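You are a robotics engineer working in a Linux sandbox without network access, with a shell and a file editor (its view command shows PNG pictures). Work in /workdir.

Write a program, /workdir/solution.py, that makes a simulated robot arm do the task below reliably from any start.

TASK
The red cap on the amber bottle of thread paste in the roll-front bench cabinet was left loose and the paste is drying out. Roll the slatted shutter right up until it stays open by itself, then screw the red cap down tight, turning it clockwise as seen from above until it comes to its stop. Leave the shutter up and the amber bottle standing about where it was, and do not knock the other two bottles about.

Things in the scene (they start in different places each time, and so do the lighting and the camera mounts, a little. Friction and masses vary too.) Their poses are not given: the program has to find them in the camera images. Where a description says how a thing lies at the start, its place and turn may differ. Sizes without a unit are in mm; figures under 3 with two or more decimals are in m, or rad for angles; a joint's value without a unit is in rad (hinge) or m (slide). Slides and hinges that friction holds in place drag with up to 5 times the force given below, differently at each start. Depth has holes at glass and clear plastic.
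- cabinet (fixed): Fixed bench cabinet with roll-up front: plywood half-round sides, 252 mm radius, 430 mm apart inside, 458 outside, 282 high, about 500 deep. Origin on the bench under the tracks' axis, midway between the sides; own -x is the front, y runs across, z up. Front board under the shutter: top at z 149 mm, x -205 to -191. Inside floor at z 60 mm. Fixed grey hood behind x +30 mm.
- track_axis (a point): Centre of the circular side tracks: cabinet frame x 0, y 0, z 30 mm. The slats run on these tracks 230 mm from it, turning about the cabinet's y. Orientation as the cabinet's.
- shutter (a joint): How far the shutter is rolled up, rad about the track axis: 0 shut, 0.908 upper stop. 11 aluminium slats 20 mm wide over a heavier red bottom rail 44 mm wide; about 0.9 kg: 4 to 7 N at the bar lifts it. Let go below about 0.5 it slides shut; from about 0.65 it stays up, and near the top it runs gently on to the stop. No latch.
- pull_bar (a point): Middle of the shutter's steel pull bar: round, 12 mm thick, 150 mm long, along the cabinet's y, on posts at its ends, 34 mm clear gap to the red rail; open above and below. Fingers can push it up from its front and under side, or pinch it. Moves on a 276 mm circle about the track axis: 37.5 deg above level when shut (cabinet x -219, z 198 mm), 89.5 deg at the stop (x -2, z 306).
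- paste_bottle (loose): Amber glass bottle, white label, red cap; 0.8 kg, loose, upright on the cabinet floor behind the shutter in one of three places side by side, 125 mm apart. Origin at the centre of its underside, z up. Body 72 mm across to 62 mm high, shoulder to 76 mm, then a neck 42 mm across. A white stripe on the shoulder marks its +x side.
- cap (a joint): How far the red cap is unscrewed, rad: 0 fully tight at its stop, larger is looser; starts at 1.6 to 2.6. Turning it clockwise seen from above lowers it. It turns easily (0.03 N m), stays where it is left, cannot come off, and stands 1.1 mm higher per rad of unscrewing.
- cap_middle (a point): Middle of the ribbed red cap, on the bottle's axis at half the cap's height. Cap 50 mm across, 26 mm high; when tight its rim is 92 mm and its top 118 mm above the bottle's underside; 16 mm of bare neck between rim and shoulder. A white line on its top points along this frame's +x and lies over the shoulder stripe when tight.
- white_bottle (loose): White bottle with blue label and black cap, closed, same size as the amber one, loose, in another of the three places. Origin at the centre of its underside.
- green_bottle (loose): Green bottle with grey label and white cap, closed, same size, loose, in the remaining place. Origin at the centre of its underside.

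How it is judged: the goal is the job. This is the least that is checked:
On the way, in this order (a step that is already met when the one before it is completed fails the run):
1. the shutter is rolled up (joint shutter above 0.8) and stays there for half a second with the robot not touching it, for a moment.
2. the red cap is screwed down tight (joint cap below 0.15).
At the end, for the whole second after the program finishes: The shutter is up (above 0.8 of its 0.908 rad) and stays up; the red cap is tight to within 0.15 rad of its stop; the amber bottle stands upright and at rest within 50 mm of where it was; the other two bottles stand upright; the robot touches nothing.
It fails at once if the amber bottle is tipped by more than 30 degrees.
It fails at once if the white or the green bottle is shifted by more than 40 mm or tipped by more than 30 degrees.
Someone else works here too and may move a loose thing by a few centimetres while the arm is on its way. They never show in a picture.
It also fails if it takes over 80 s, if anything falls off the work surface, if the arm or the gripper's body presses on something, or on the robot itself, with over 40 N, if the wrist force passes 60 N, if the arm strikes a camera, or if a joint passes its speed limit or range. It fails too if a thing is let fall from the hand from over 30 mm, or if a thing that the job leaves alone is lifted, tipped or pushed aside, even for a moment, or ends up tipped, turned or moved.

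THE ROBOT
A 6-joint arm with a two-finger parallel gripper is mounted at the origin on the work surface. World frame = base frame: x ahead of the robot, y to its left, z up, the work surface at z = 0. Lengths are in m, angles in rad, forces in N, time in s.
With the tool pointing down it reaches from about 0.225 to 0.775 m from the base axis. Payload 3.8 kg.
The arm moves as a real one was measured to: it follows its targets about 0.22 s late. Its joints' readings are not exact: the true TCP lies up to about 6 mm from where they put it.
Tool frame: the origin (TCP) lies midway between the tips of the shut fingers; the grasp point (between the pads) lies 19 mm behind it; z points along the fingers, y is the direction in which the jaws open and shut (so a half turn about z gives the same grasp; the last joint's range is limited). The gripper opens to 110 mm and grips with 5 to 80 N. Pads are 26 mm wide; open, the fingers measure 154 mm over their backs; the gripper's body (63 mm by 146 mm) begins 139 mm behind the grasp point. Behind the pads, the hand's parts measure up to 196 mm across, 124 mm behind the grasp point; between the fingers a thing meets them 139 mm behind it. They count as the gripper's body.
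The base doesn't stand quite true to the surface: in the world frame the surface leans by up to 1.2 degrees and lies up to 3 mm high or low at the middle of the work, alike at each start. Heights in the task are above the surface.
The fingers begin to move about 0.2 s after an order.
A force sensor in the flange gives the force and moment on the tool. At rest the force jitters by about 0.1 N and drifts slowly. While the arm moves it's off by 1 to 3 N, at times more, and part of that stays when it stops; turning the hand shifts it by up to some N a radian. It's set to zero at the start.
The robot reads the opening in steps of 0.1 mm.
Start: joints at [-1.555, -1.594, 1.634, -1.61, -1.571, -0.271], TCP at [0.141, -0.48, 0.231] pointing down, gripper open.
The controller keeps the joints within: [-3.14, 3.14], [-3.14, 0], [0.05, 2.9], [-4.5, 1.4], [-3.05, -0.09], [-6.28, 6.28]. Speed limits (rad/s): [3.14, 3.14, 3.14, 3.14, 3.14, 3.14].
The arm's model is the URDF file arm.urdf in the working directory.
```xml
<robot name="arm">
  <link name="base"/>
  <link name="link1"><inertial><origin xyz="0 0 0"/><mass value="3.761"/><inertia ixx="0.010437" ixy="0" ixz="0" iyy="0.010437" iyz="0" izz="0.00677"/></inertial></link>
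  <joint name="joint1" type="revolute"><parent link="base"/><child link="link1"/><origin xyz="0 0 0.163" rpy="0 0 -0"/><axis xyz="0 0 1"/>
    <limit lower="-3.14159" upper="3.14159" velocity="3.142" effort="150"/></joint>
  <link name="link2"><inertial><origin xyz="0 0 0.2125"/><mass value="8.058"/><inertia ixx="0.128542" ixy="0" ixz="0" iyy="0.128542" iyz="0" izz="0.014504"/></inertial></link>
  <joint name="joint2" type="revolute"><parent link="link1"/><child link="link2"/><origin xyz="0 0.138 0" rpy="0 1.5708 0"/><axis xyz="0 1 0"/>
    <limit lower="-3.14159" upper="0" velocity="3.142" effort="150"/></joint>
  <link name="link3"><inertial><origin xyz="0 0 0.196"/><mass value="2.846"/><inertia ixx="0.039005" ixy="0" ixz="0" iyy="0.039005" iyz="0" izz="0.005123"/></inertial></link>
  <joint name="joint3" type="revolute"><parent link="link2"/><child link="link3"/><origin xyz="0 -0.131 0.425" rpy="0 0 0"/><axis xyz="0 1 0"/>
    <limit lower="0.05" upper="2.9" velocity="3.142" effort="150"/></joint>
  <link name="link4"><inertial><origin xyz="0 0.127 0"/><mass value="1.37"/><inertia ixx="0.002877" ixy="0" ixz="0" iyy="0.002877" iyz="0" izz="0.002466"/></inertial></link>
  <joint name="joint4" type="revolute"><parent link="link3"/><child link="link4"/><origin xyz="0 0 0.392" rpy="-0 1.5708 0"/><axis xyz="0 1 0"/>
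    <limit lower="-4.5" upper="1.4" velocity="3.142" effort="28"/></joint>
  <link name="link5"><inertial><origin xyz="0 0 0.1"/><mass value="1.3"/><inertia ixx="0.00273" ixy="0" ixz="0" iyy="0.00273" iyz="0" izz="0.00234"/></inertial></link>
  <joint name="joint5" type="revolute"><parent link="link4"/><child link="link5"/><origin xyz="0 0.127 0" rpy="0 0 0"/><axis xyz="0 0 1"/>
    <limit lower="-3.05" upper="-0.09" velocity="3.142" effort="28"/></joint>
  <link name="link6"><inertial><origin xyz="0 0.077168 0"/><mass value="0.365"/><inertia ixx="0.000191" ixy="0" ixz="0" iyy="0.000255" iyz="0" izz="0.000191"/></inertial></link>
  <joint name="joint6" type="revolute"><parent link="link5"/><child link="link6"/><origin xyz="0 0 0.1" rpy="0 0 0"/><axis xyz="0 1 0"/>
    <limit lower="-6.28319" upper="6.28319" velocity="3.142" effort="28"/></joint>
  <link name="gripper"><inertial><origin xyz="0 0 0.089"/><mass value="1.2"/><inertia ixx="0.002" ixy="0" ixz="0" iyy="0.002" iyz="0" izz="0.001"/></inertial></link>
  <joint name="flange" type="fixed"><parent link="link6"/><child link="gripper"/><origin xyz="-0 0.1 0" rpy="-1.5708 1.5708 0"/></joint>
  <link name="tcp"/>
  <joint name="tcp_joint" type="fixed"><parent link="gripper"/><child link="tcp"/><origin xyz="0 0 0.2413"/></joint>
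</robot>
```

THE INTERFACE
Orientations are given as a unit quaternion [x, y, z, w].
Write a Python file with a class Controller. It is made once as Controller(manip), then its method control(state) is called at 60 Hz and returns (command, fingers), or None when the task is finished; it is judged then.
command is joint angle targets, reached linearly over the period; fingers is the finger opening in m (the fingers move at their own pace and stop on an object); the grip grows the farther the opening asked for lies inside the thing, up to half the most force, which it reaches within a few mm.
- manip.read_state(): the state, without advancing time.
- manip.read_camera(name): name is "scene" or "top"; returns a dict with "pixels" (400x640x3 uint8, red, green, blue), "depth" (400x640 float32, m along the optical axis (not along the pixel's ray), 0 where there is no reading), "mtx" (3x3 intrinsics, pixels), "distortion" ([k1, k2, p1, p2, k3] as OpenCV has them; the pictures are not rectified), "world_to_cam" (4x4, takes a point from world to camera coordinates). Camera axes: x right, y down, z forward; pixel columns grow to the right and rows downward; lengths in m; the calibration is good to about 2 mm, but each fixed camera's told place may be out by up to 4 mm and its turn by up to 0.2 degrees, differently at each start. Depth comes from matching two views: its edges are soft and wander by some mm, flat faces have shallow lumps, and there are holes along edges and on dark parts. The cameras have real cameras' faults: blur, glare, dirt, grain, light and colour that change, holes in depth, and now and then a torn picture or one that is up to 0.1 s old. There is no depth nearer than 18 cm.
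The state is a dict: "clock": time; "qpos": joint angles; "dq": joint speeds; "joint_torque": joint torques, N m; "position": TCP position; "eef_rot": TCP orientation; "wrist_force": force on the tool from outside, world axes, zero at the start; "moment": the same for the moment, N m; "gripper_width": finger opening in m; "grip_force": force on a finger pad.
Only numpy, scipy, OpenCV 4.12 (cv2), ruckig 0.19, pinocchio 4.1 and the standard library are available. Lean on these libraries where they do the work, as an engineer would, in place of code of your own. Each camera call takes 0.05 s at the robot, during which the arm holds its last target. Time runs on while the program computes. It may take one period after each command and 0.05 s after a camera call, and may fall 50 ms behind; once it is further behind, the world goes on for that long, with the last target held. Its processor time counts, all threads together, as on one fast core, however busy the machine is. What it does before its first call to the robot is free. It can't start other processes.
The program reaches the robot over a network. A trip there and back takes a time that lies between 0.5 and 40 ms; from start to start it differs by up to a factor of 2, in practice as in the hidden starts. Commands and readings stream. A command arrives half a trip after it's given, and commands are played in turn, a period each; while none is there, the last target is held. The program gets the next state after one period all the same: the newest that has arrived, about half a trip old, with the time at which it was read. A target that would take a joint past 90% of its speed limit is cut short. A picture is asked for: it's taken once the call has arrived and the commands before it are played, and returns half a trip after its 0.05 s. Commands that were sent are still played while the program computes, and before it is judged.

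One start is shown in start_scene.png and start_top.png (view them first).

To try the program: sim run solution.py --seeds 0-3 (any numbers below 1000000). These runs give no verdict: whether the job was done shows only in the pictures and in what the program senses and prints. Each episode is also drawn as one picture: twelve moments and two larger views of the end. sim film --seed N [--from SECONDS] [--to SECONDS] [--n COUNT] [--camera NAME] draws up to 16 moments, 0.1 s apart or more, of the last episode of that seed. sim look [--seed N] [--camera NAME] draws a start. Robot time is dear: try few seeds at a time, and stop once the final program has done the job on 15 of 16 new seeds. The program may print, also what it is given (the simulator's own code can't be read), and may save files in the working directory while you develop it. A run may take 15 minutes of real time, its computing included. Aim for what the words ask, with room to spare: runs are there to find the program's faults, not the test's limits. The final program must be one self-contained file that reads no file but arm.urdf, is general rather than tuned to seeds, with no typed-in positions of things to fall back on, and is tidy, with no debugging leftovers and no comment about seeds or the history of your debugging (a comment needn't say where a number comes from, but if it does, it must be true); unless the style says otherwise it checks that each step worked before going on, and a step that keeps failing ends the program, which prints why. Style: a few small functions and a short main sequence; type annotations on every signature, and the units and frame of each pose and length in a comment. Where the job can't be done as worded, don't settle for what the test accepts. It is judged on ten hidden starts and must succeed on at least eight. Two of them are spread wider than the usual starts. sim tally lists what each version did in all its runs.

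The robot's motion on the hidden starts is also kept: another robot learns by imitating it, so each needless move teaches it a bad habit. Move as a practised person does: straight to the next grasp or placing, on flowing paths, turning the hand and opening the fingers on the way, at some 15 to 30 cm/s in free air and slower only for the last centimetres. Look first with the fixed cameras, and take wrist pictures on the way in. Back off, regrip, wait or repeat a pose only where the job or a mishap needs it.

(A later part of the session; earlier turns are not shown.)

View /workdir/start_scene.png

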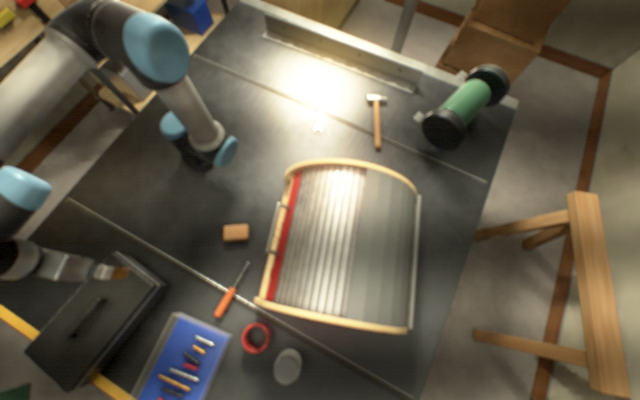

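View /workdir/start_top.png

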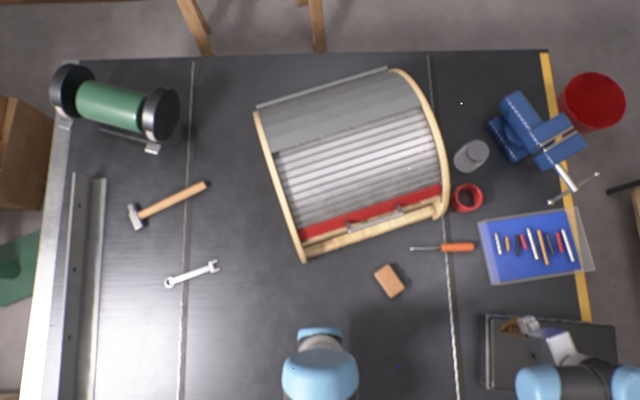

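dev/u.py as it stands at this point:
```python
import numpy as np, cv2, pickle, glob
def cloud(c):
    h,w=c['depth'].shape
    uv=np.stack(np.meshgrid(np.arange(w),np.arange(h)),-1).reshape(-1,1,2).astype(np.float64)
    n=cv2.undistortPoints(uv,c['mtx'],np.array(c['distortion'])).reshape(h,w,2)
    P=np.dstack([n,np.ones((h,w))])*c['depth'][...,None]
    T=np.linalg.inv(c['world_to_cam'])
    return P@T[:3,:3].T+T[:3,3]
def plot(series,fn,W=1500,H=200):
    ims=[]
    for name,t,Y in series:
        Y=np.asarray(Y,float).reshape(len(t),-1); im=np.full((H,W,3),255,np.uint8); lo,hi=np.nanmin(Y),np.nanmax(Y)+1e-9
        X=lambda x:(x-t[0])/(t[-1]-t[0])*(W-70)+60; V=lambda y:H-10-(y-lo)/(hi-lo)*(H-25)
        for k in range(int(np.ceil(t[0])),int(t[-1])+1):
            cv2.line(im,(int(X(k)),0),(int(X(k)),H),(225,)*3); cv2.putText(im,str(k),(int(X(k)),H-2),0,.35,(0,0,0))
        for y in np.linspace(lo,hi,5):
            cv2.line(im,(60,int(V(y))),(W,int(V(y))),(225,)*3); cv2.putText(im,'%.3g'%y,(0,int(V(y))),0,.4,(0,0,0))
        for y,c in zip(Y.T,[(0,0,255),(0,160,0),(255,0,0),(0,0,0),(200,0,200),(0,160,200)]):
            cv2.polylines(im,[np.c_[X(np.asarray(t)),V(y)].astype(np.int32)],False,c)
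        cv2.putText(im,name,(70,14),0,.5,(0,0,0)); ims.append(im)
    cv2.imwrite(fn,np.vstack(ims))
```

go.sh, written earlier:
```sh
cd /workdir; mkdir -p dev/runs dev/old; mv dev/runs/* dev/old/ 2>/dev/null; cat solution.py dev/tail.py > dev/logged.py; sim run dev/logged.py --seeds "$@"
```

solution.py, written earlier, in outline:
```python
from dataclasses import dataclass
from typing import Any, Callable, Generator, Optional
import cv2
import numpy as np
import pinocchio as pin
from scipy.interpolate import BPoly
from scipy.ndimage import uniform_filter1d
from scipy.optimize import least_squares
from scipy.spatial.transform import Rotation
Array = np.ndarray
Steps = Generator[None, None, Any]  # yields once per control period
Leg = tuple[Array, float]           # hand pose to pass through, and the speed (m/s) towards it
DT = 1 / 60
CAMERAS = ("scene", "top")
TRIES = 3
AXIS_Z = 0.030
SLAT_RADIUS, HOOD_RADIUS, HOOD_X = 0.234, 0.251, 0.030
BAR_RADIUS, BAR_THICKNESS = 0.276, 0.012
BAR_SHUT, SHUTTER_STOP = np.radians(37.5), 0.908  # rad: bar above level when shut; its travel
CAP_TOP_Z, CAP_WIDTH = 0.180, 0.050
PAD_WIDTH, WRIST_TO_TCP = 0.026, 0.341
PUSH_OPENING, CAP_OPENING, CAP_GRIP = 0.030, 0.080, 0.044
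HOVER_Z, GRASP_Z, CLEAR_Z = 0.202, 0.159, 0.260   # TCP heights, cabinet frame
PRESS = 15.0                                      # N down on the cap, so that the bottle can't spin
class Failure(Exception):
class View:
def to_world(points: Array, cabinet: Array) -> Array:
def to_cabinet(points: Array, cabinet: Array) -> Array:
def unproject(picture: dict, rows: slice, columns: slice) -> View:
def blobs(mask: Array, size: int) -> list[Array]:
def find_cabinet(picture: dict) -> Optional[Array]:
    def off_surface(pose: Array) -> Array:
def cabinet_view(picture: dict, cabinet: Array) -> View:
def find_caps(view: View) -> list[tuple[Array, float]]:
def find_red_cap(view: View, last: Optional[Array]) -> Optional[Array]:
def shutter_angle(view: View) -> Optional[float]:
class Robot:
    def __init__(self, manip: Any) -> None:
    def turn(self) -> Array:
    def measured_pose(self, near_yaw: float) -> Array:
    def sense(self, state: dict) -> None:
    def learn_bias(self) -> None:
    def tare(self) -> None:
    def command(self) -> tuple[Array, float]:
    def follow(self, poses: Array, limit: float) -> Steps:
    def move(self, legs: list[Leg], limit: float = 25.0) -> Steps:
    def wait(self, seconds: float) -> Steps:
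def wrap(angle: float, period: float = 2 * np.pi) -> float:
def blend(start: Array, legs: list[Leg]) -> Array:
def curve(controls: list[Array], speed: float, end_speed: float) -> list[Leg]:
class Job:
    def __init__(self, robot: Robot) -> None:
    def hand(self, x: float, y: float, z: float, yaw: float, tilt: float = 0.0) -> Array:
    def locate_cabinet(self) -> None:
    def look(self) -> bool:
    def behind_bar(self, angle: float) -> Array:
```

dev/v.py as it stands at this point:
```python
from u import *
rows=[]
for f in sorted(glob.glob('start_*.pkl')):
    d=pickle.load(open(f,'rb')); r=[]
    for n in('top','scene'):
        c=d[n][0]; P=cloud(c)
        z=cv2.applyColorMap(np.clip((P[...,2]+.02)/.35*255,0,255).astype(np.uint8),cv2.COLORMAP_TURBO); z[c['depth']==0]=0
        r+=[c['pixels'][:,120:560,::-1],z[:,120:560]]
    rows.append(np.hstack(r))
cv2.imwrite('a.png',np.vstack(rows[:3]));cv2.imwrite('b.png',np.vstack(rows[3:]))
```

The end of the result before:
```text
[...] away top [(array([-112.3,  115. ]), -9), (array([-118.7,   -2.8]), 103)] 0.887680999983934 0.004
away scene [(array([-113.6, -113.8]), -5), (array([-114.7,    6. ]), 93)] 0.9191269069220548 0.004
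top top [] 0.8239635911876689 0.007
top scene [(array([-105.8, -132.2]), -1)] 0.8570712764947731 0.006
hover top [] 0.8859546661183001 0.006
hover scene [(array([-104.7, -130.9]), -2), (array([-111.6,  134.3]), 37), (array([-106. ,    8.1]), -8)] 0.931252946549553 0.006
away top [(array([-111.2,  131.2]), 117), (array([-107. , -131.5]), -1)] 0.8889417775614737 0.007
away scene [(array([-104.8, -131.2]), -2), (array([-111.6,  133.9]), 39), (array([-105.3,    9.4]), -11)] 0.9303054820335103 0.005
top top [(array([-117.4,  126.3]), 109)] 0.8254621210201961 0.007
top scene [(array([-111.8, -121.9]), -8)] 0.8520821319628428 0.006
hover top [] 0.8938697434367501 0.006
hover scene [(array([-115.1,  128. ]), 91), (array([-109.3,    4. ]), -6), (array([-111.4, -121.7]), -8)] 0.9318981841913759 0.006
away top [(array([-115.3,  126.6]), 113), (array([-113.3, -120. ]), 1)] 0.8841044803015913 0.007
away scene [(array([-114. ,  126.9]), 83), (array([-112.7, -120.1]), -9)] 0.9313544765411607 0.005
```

```bash
cd /workdir; bash dev/go.sh 0-2; cd dev; cat > p.py <<'E'
from u import *
import sys
from scipy.spatial.transform import Rotation as Rot
S=[]
fs=sorted(glob.glob('runs/*.pkl')); 
tags=sys.argv[1].split(',')
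if len(sys.argv)>2: fs=[f for f in fs if any(k in f for k in sys.argv[2:])]
for f in fs:
    d=pickle.load(open(f,'rb')); L=[l for l in d['log'] if l[3] in tags]
    if not L: continue
    t=np.array([l[0]['clock'] for l in L]); P=np.array([l[0]['position'] for l in L])
    R=Rot.from_euler('z',d['cab'][3]).as_matrix()
    S+=[(f+' F',t,np.array([l[4] for l in L])@R)]
    if 'screw_cap' in tags:
        S+=[('Mz',t,[l[5]-L[0][5] for l in L]),('pos, width-50',t,np.clip(np.c_[(P-P[len(P)//3])@R*1000,[l[0]['gripper_width']*1000-50 for l in L]],-12,12))]
    else: S+=[('speed',t[1:],np.convolve(np.linalg.norm(np.diff(P,axis=0),axis=1)/np.maximum(np.diff(t),1e-2),np.ones(3)/3,'same'))]
plot(S,'a.png',H=max(100,min(200,1600//len(S))))
E
python3 p.py grasp_cap,screw_cap,let_go; cp a.png b.png; python3 p.py raise_shutter,reach_cap
```

View /workdir/dev/b.png

View /workdir/dev/a.png

```text
seed 0: ran (21.11 s)
  peaks (forces smoothed over 0.04 s; joint_speed as a share of its limit): {'wrist_N': 16.03, 'joint_speed': 0.56}
  printed:
    look 5.86 False None 0.88
    look 7.77 False None 0.935
    look 7.77 False None 0.934
    look 7.77 True [-111.   131.5] 0.933
    look 9.45 True [-110.4  133.6] 0.928
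    look 19.72 True [-110.9  129.3] 0.933
    raise_shutter@0.0 reach_cap@6.9 grasp_cap@9.4 screw_cap@12.1 let_go@18.2 @19.7
    {'scene': array([ 0.6287,  0.0404, -0.0021, -0.4638]), 'top': array([ 0.637 ,  0.0425, -0.0007, -0.4627])}
seed 1: ran (20.04 s)
  peaks (forces smoothed over 0.04 s; joint_speed as a share of its limit): {'wrist_N': 17.88, 'joint_speed': 0.56}
  printed:
    look 5.78 True [-114.4    5.7] 0.876
    look 8.36 True [-112.6    5.4] 0.922
    look 18.63 True [-114.1    3.7] 0.918
    raise_shutter@0.0 reach_cap@6.9 grasp_cap@8.4 screw_cap@11.0 let_go@17.1 @18.6
    {'scene': array([ 6.170e-01,  1.500e-01, -2.000e-04,  1.047e-01]), 'top': array([ 0.6114,  0.1666, -0.0012,  0.1148])}
seed 2: ran (19.74 s)
  peaks (forces smoothed over 0.04 s; joint_speed as a share of its limit): {'wrist_N': 16.57, 'joint_speed': 0.47}
  printed:
    look 5.51 True [-117.   126.4] 0.875
    look 8.10 True [-114.4  128.2] 0.931
    look 18.36 True [-115.8  117.5] 0.932
    raise_shutter@0.0 reach_cap@6.7 grasp_cap@8.1 screw_cap@10.8 let_go@16.8 @18.4
    {'scene': array([ 0.6504, -0.1132, -0.0058, -0.5807]), 'top': array([ 0.6557, -0.1174,  0.0047, -0.5827])}
seed 0 drawn, picture: /workdir/pics/film_12_0.png
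seed 1 drawn, picture: /workdir/pics/film_12_1.png
seed 2 drawn, picture: /workdir/pics/film_12_2.png
3 run
```

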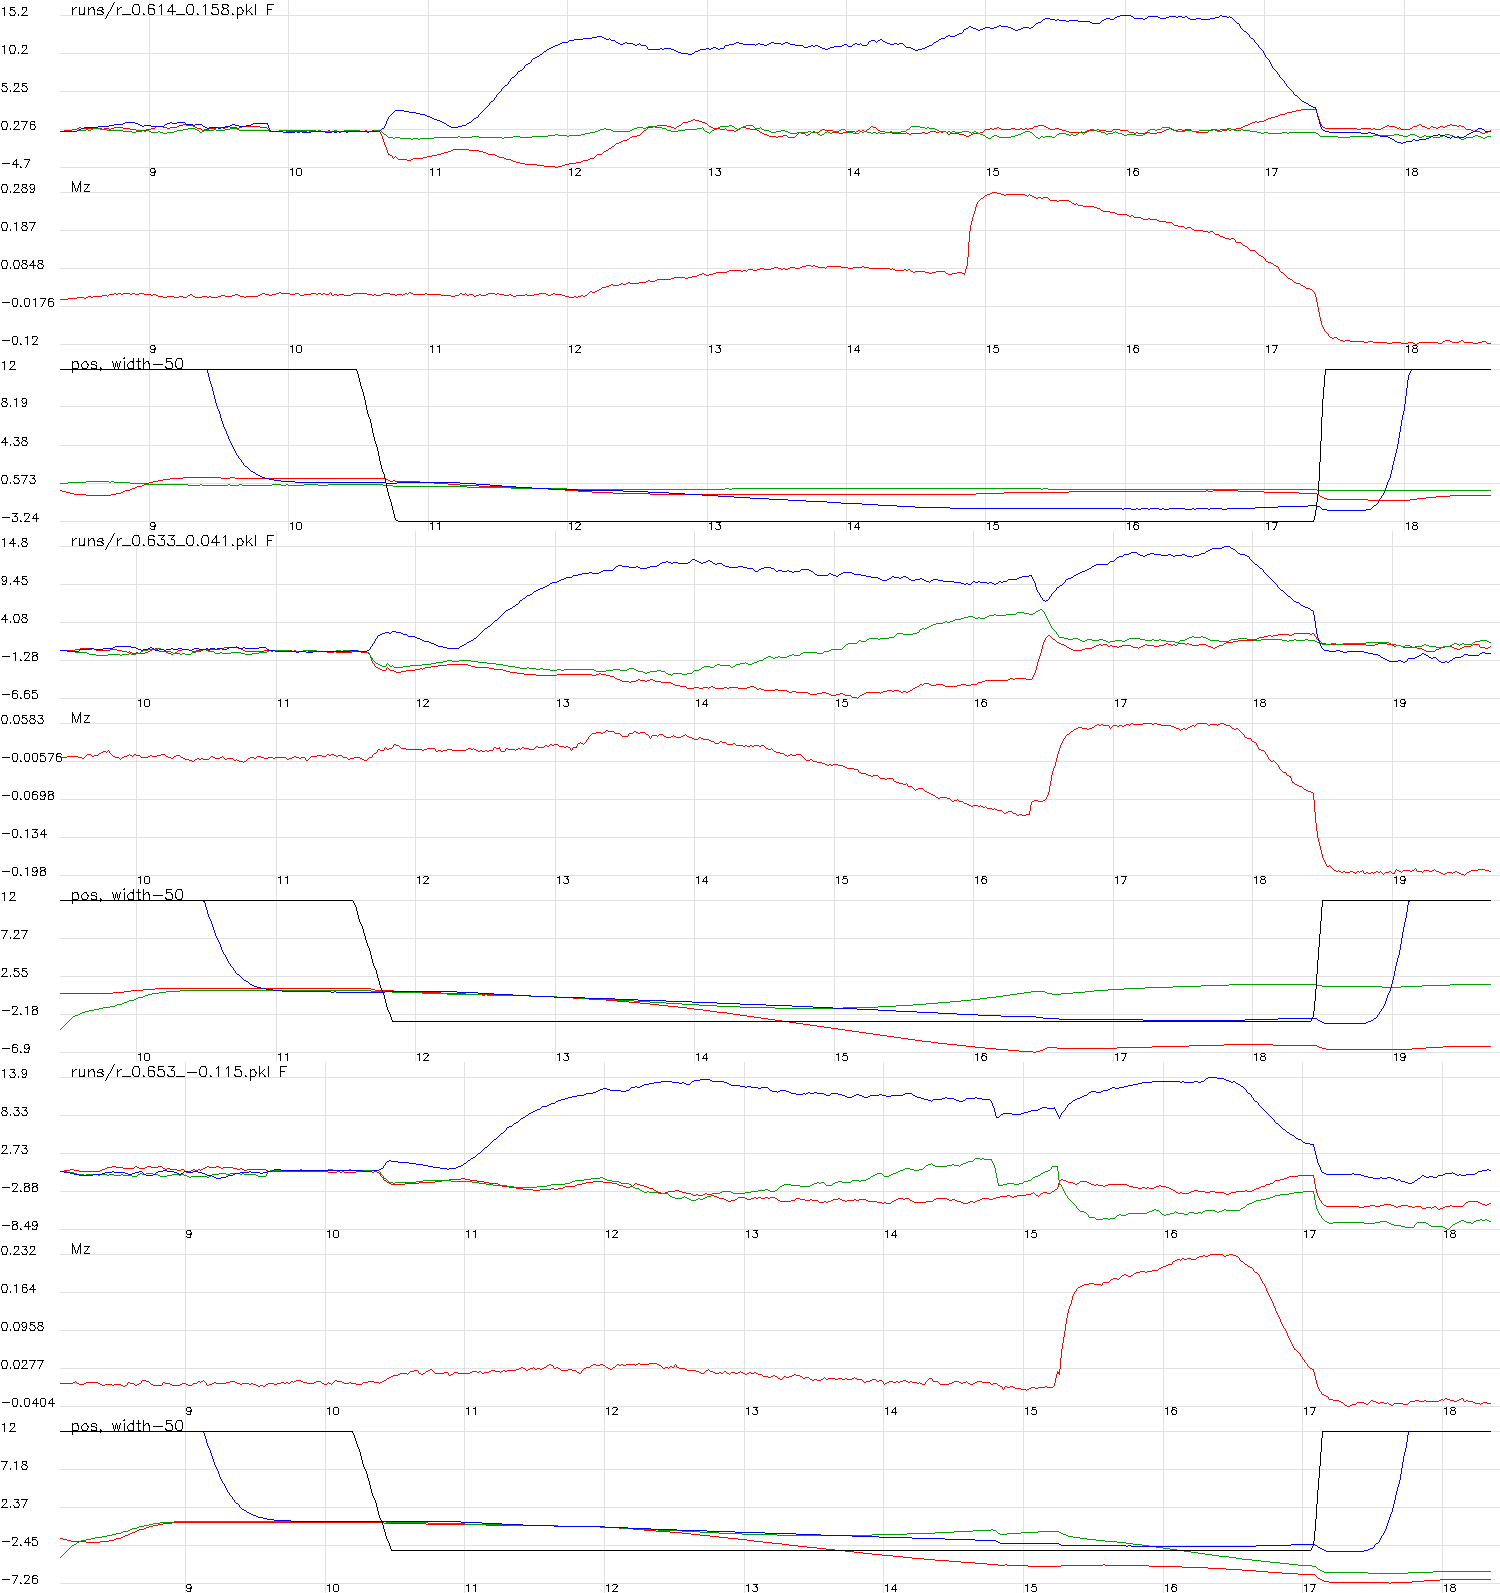

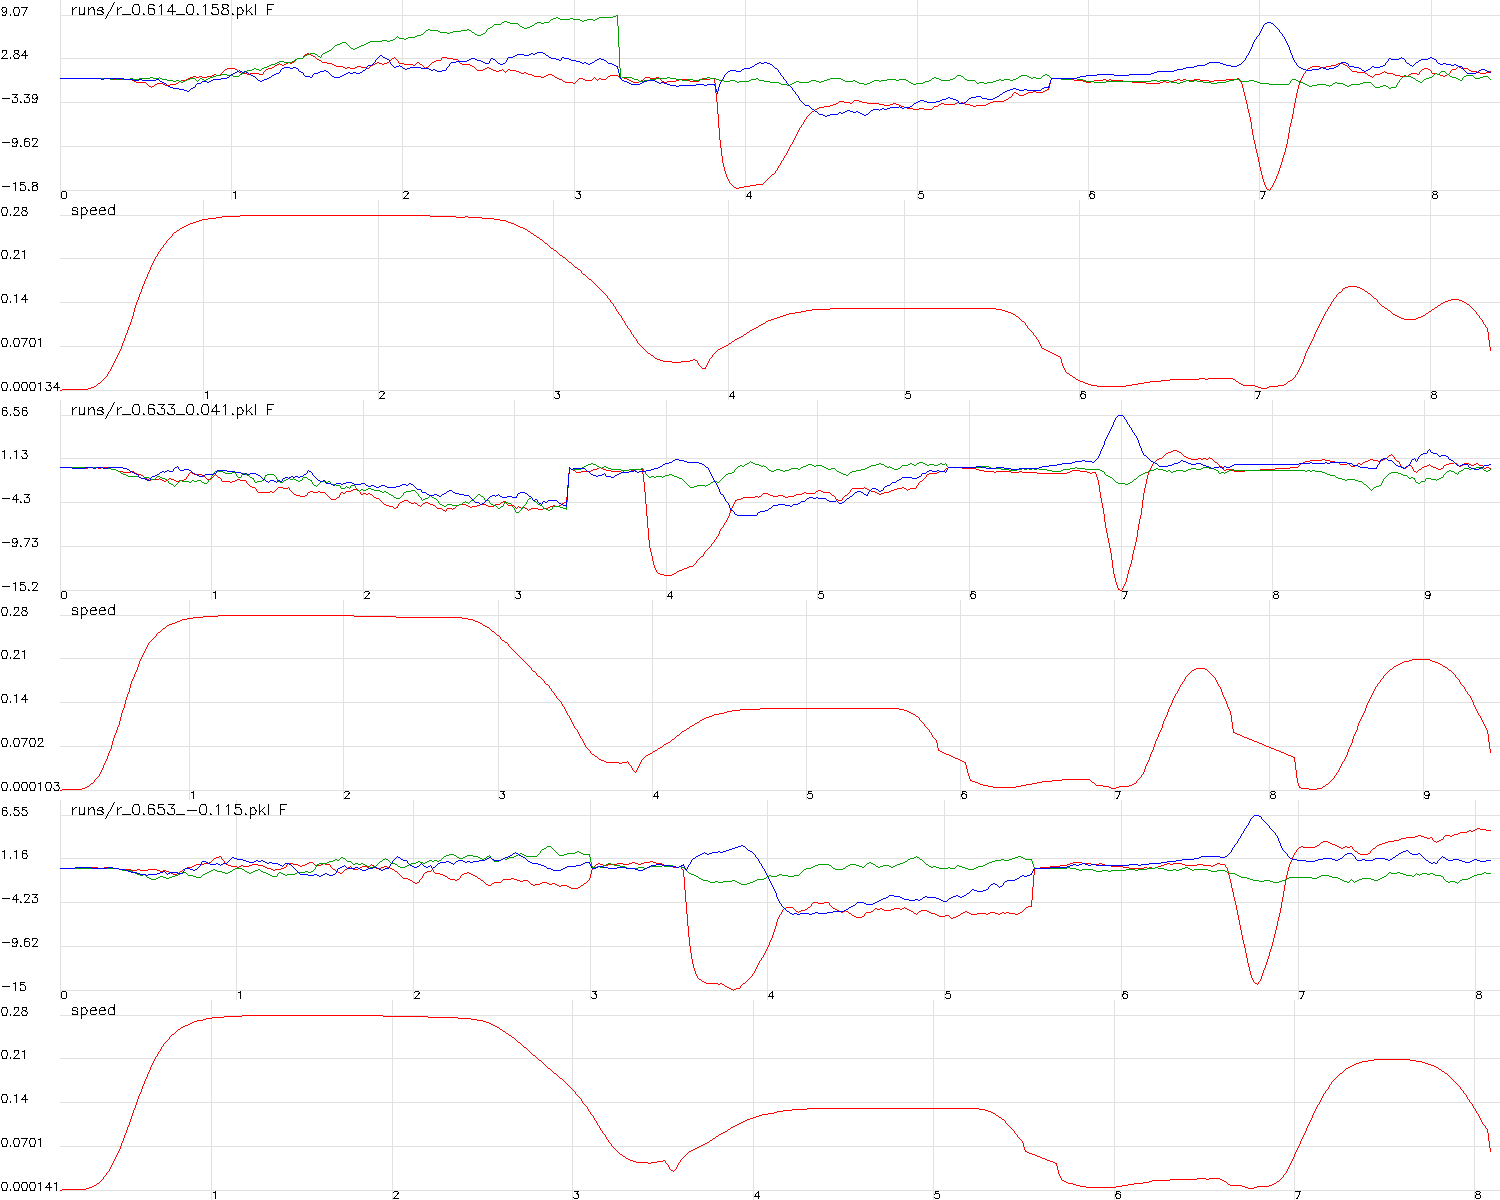

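```bash
cd /workdir/dev; cat > v6.py <<'E'
from u import *
import sys,time; sys.path.insert(0,'..'); from solution import *
np.set_printoptions(precision=1,suppress=True,linewidth=200)
for f in sorted(glob.glob('start_*.pkl')):
    d=pickle.load(open(f,'rb'))
    for n in CAMERAS:
        c=d[n][0]; cab=find_cabinet(c); L=to_cabinet(cloud(c)[c['depth']>0],cab)
        r=np.hypot(L[:,0],L[:,2]-.03); 
        m=(r>.22)&(r<.262)&(L[:,2]>.18)&(abs(L[:,1])<.27); y=L[m,1]*1000
        rim=(r>.244)&(r<.262)&(L[:,2]>.2)&(L[:,0]<.01)&(abs(L[:,1])<.27)&(abs(L[:,1])>.15); yr=L[rim,1]*1000
        a=np.array([np.median(yr[yr<0]),np.median(yr[yr>0])])
        print(n,[(np.percentile(y,[p,100-p]).mean().round(1).item(),np.ptp(np.percentile(y,[p,100-p])).round().item()) for p in(.2,.5,2)],'rim',a,a.mean().round(1),(yr<0).sum(),(yr>0).sum())
for f in sorted(glob.glob('e_*.pkl')):
    d=pickle.load(open(f,'rb')); cab={n:find_cabinet(c) for n,c in d['pics'][0][2].items()}
    for tag,st,cs in d['pics'][1:]:
      for n,c in cs.items():
        view=cabinet_view(c,cab[n]); x, y, z = np.moveaxis(view.points, -1, 0)
        level = (np.abs(z - CAP_TOP_Z) < 0.014) & (x > -0.19) & (x < 0.0) & (np.abs(y) < 0.208); o=[]
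        for patch in blobs(level,7):
            P=view.points[patch&level]*1000; h=cv2.convexHull(P[:,:2].astype(np.float32)); M=cv2.moments(h)
            o.append(np.r_[M['m10']/M['m00'],M['m01']/M['m00'],np.median(P[:,2]),np.sqrt(4*M['m00']/np.pi),2*cv2.minEnclosingCircle(h)[1],view.redness[patch].mean()])
        print(tag,n,*o)
E
python3 v6.py
```

```text
scene [(4.8, 460.0), (2.2, 453.0), (-0.1, 439.0)] rim [-218.7  220.3] 0.8 273 228
top [(-0.8, 453.0), (-0.8, 449.0), (-0.3, 435.0)] rim [-220.2  219. ] -0.6 263 389
scene [(4.4, 461.0), (1.6, 453.0), (-0.6, 439.0)] rim [-219.9  218.4] -0.7 209 230
top [(1.2, 453.0), (1.0, 449.0), (0.9, 437.0)] rim [-219.   219.5] 0.3 282 437
scene [(12.1, 471.0), (5.8, 456.0), (0.8, 443.0)] rim [-216.   222.4] 3.2 337 213
top [(-1.2, 452.0), (-1.1, 448.0), (-0.6, 433.0)] rim [-220.1  216.8] -1.6 278 464
scene [(3.4, 461.0), (1.3, 451.0), (0.0, 436.0)] rim [-219.2  217.8] -0.7 236 270
top [(-0.6, 453.0), (-0.5, 448.0), (-0.5, 435.0)] rim [-219.3  218.7] -0.3 274 378
scene [(5.9, 464.0), (2.8, 455.0), (0.2, 440.0)] rim [-219.2  220. ] 0.4 226 241
top [(4.8, 457.0), (3.3, 452.0), (2.2, 439.0)] rim [-217.9  221. ] 1.6 279 427
scene [(10.1, 465.0), (5.8, 456.0), (1.3, 443.0)] rim [-216.3  224.1] 3.9 253 178
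top [(2.2, 452.0), (1.6, 448.0), (1.1, 435.0)] rim [-218.5  220.4] 1.0 269 431
top top [-116.8    6.8  176.    32.4   41.3  103.5] [-122.4  113.4  176.2   28.6   36.7   -9.1]
top scene [-113.8 -114.2  177.5   46.6   53.2   -4.4] [-114.2    5.6  179.8   46.4   57.    86.5]
hover top
hover scene [-112.2    4.6  179.5   48.2   55.3   78.3] [-113.8 -115.5  178.1   45.8   51.4   -3.9] [-112.2  121.   177.5   49.    53.6  -21.8]
away top [-112.3  115.   178.4   47.4   51.    -9.3] [-118.7   -2.8  177.6   46.4   50.2  103. ] [-118.4 -120.4  175.5   41.9   47.4    1.1]
away scene [-113.6 -113.8  178.7   44.9   52.2   -5.3] [-114.7    6.   180.2   47.1   55.2   92.7] [-111.6  121.7  177.5   46.1   56.6  -22.9]
top top
top scene [-105.8 -132.2  177.5   46.3   51.4   -1.3]
hover top
hover scene [-104.7 -130.9  176.7   46.4   51.9   -1.9] [-111.6  134.3  180.2   48.7   54.9   36.9] [-106.     8.1  177.7   43.8   49.3   -8. ]
away top [-111.2  131.2  181.1   49.4   52.9  116.7] [-107.  -131.5  177.    43.9   47.8   -0.9] [-109.5    5.3  177.7   40.7   43.3    3.7]
away scene [-104.8 -131.2  177.    44.    49.4   -2.1] [-111.6  133.9  180.3   46.4   51.1   39.4] [-105.3    9.4  177.4   45.7   49.3  -10.6]
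top top [-117.4  126.3  181.4   48.    52.4  108.8] [-114.9    4.5  178.6   42.2   49.3   -3.1] [-114.8 -107.8  178.7   23.8   31.2    2.8]
top scene [-111.8 -121.9  176.7   43.    47.1   -7.9]
hover top [-118.2  138.4  183.1   30.9   39.   125.7]
hover scene [-115.1  128.   181.4   47.3   50.6   91.1] [-109.3    4.   178.2   46.2   49.5   -5.7] [-111.4 -121.7  176.2   42.5   46.4   -7.9]
away top [-115.3  126.6  180.8   48.4   52.6  113.1] [-113.3 -120.   176.4   44.8   48.3    0.6] [-112.2    4.9  178.5   41.8   45.7   -0.9]
away scene [-114.   126.9  181.2   48.4   53.8   83.2] [-112.7 -120.1  176.3   43.7   49.9   -8.7] [-107.6    3.2  177.7   41.4   45.3   -3. ]
```

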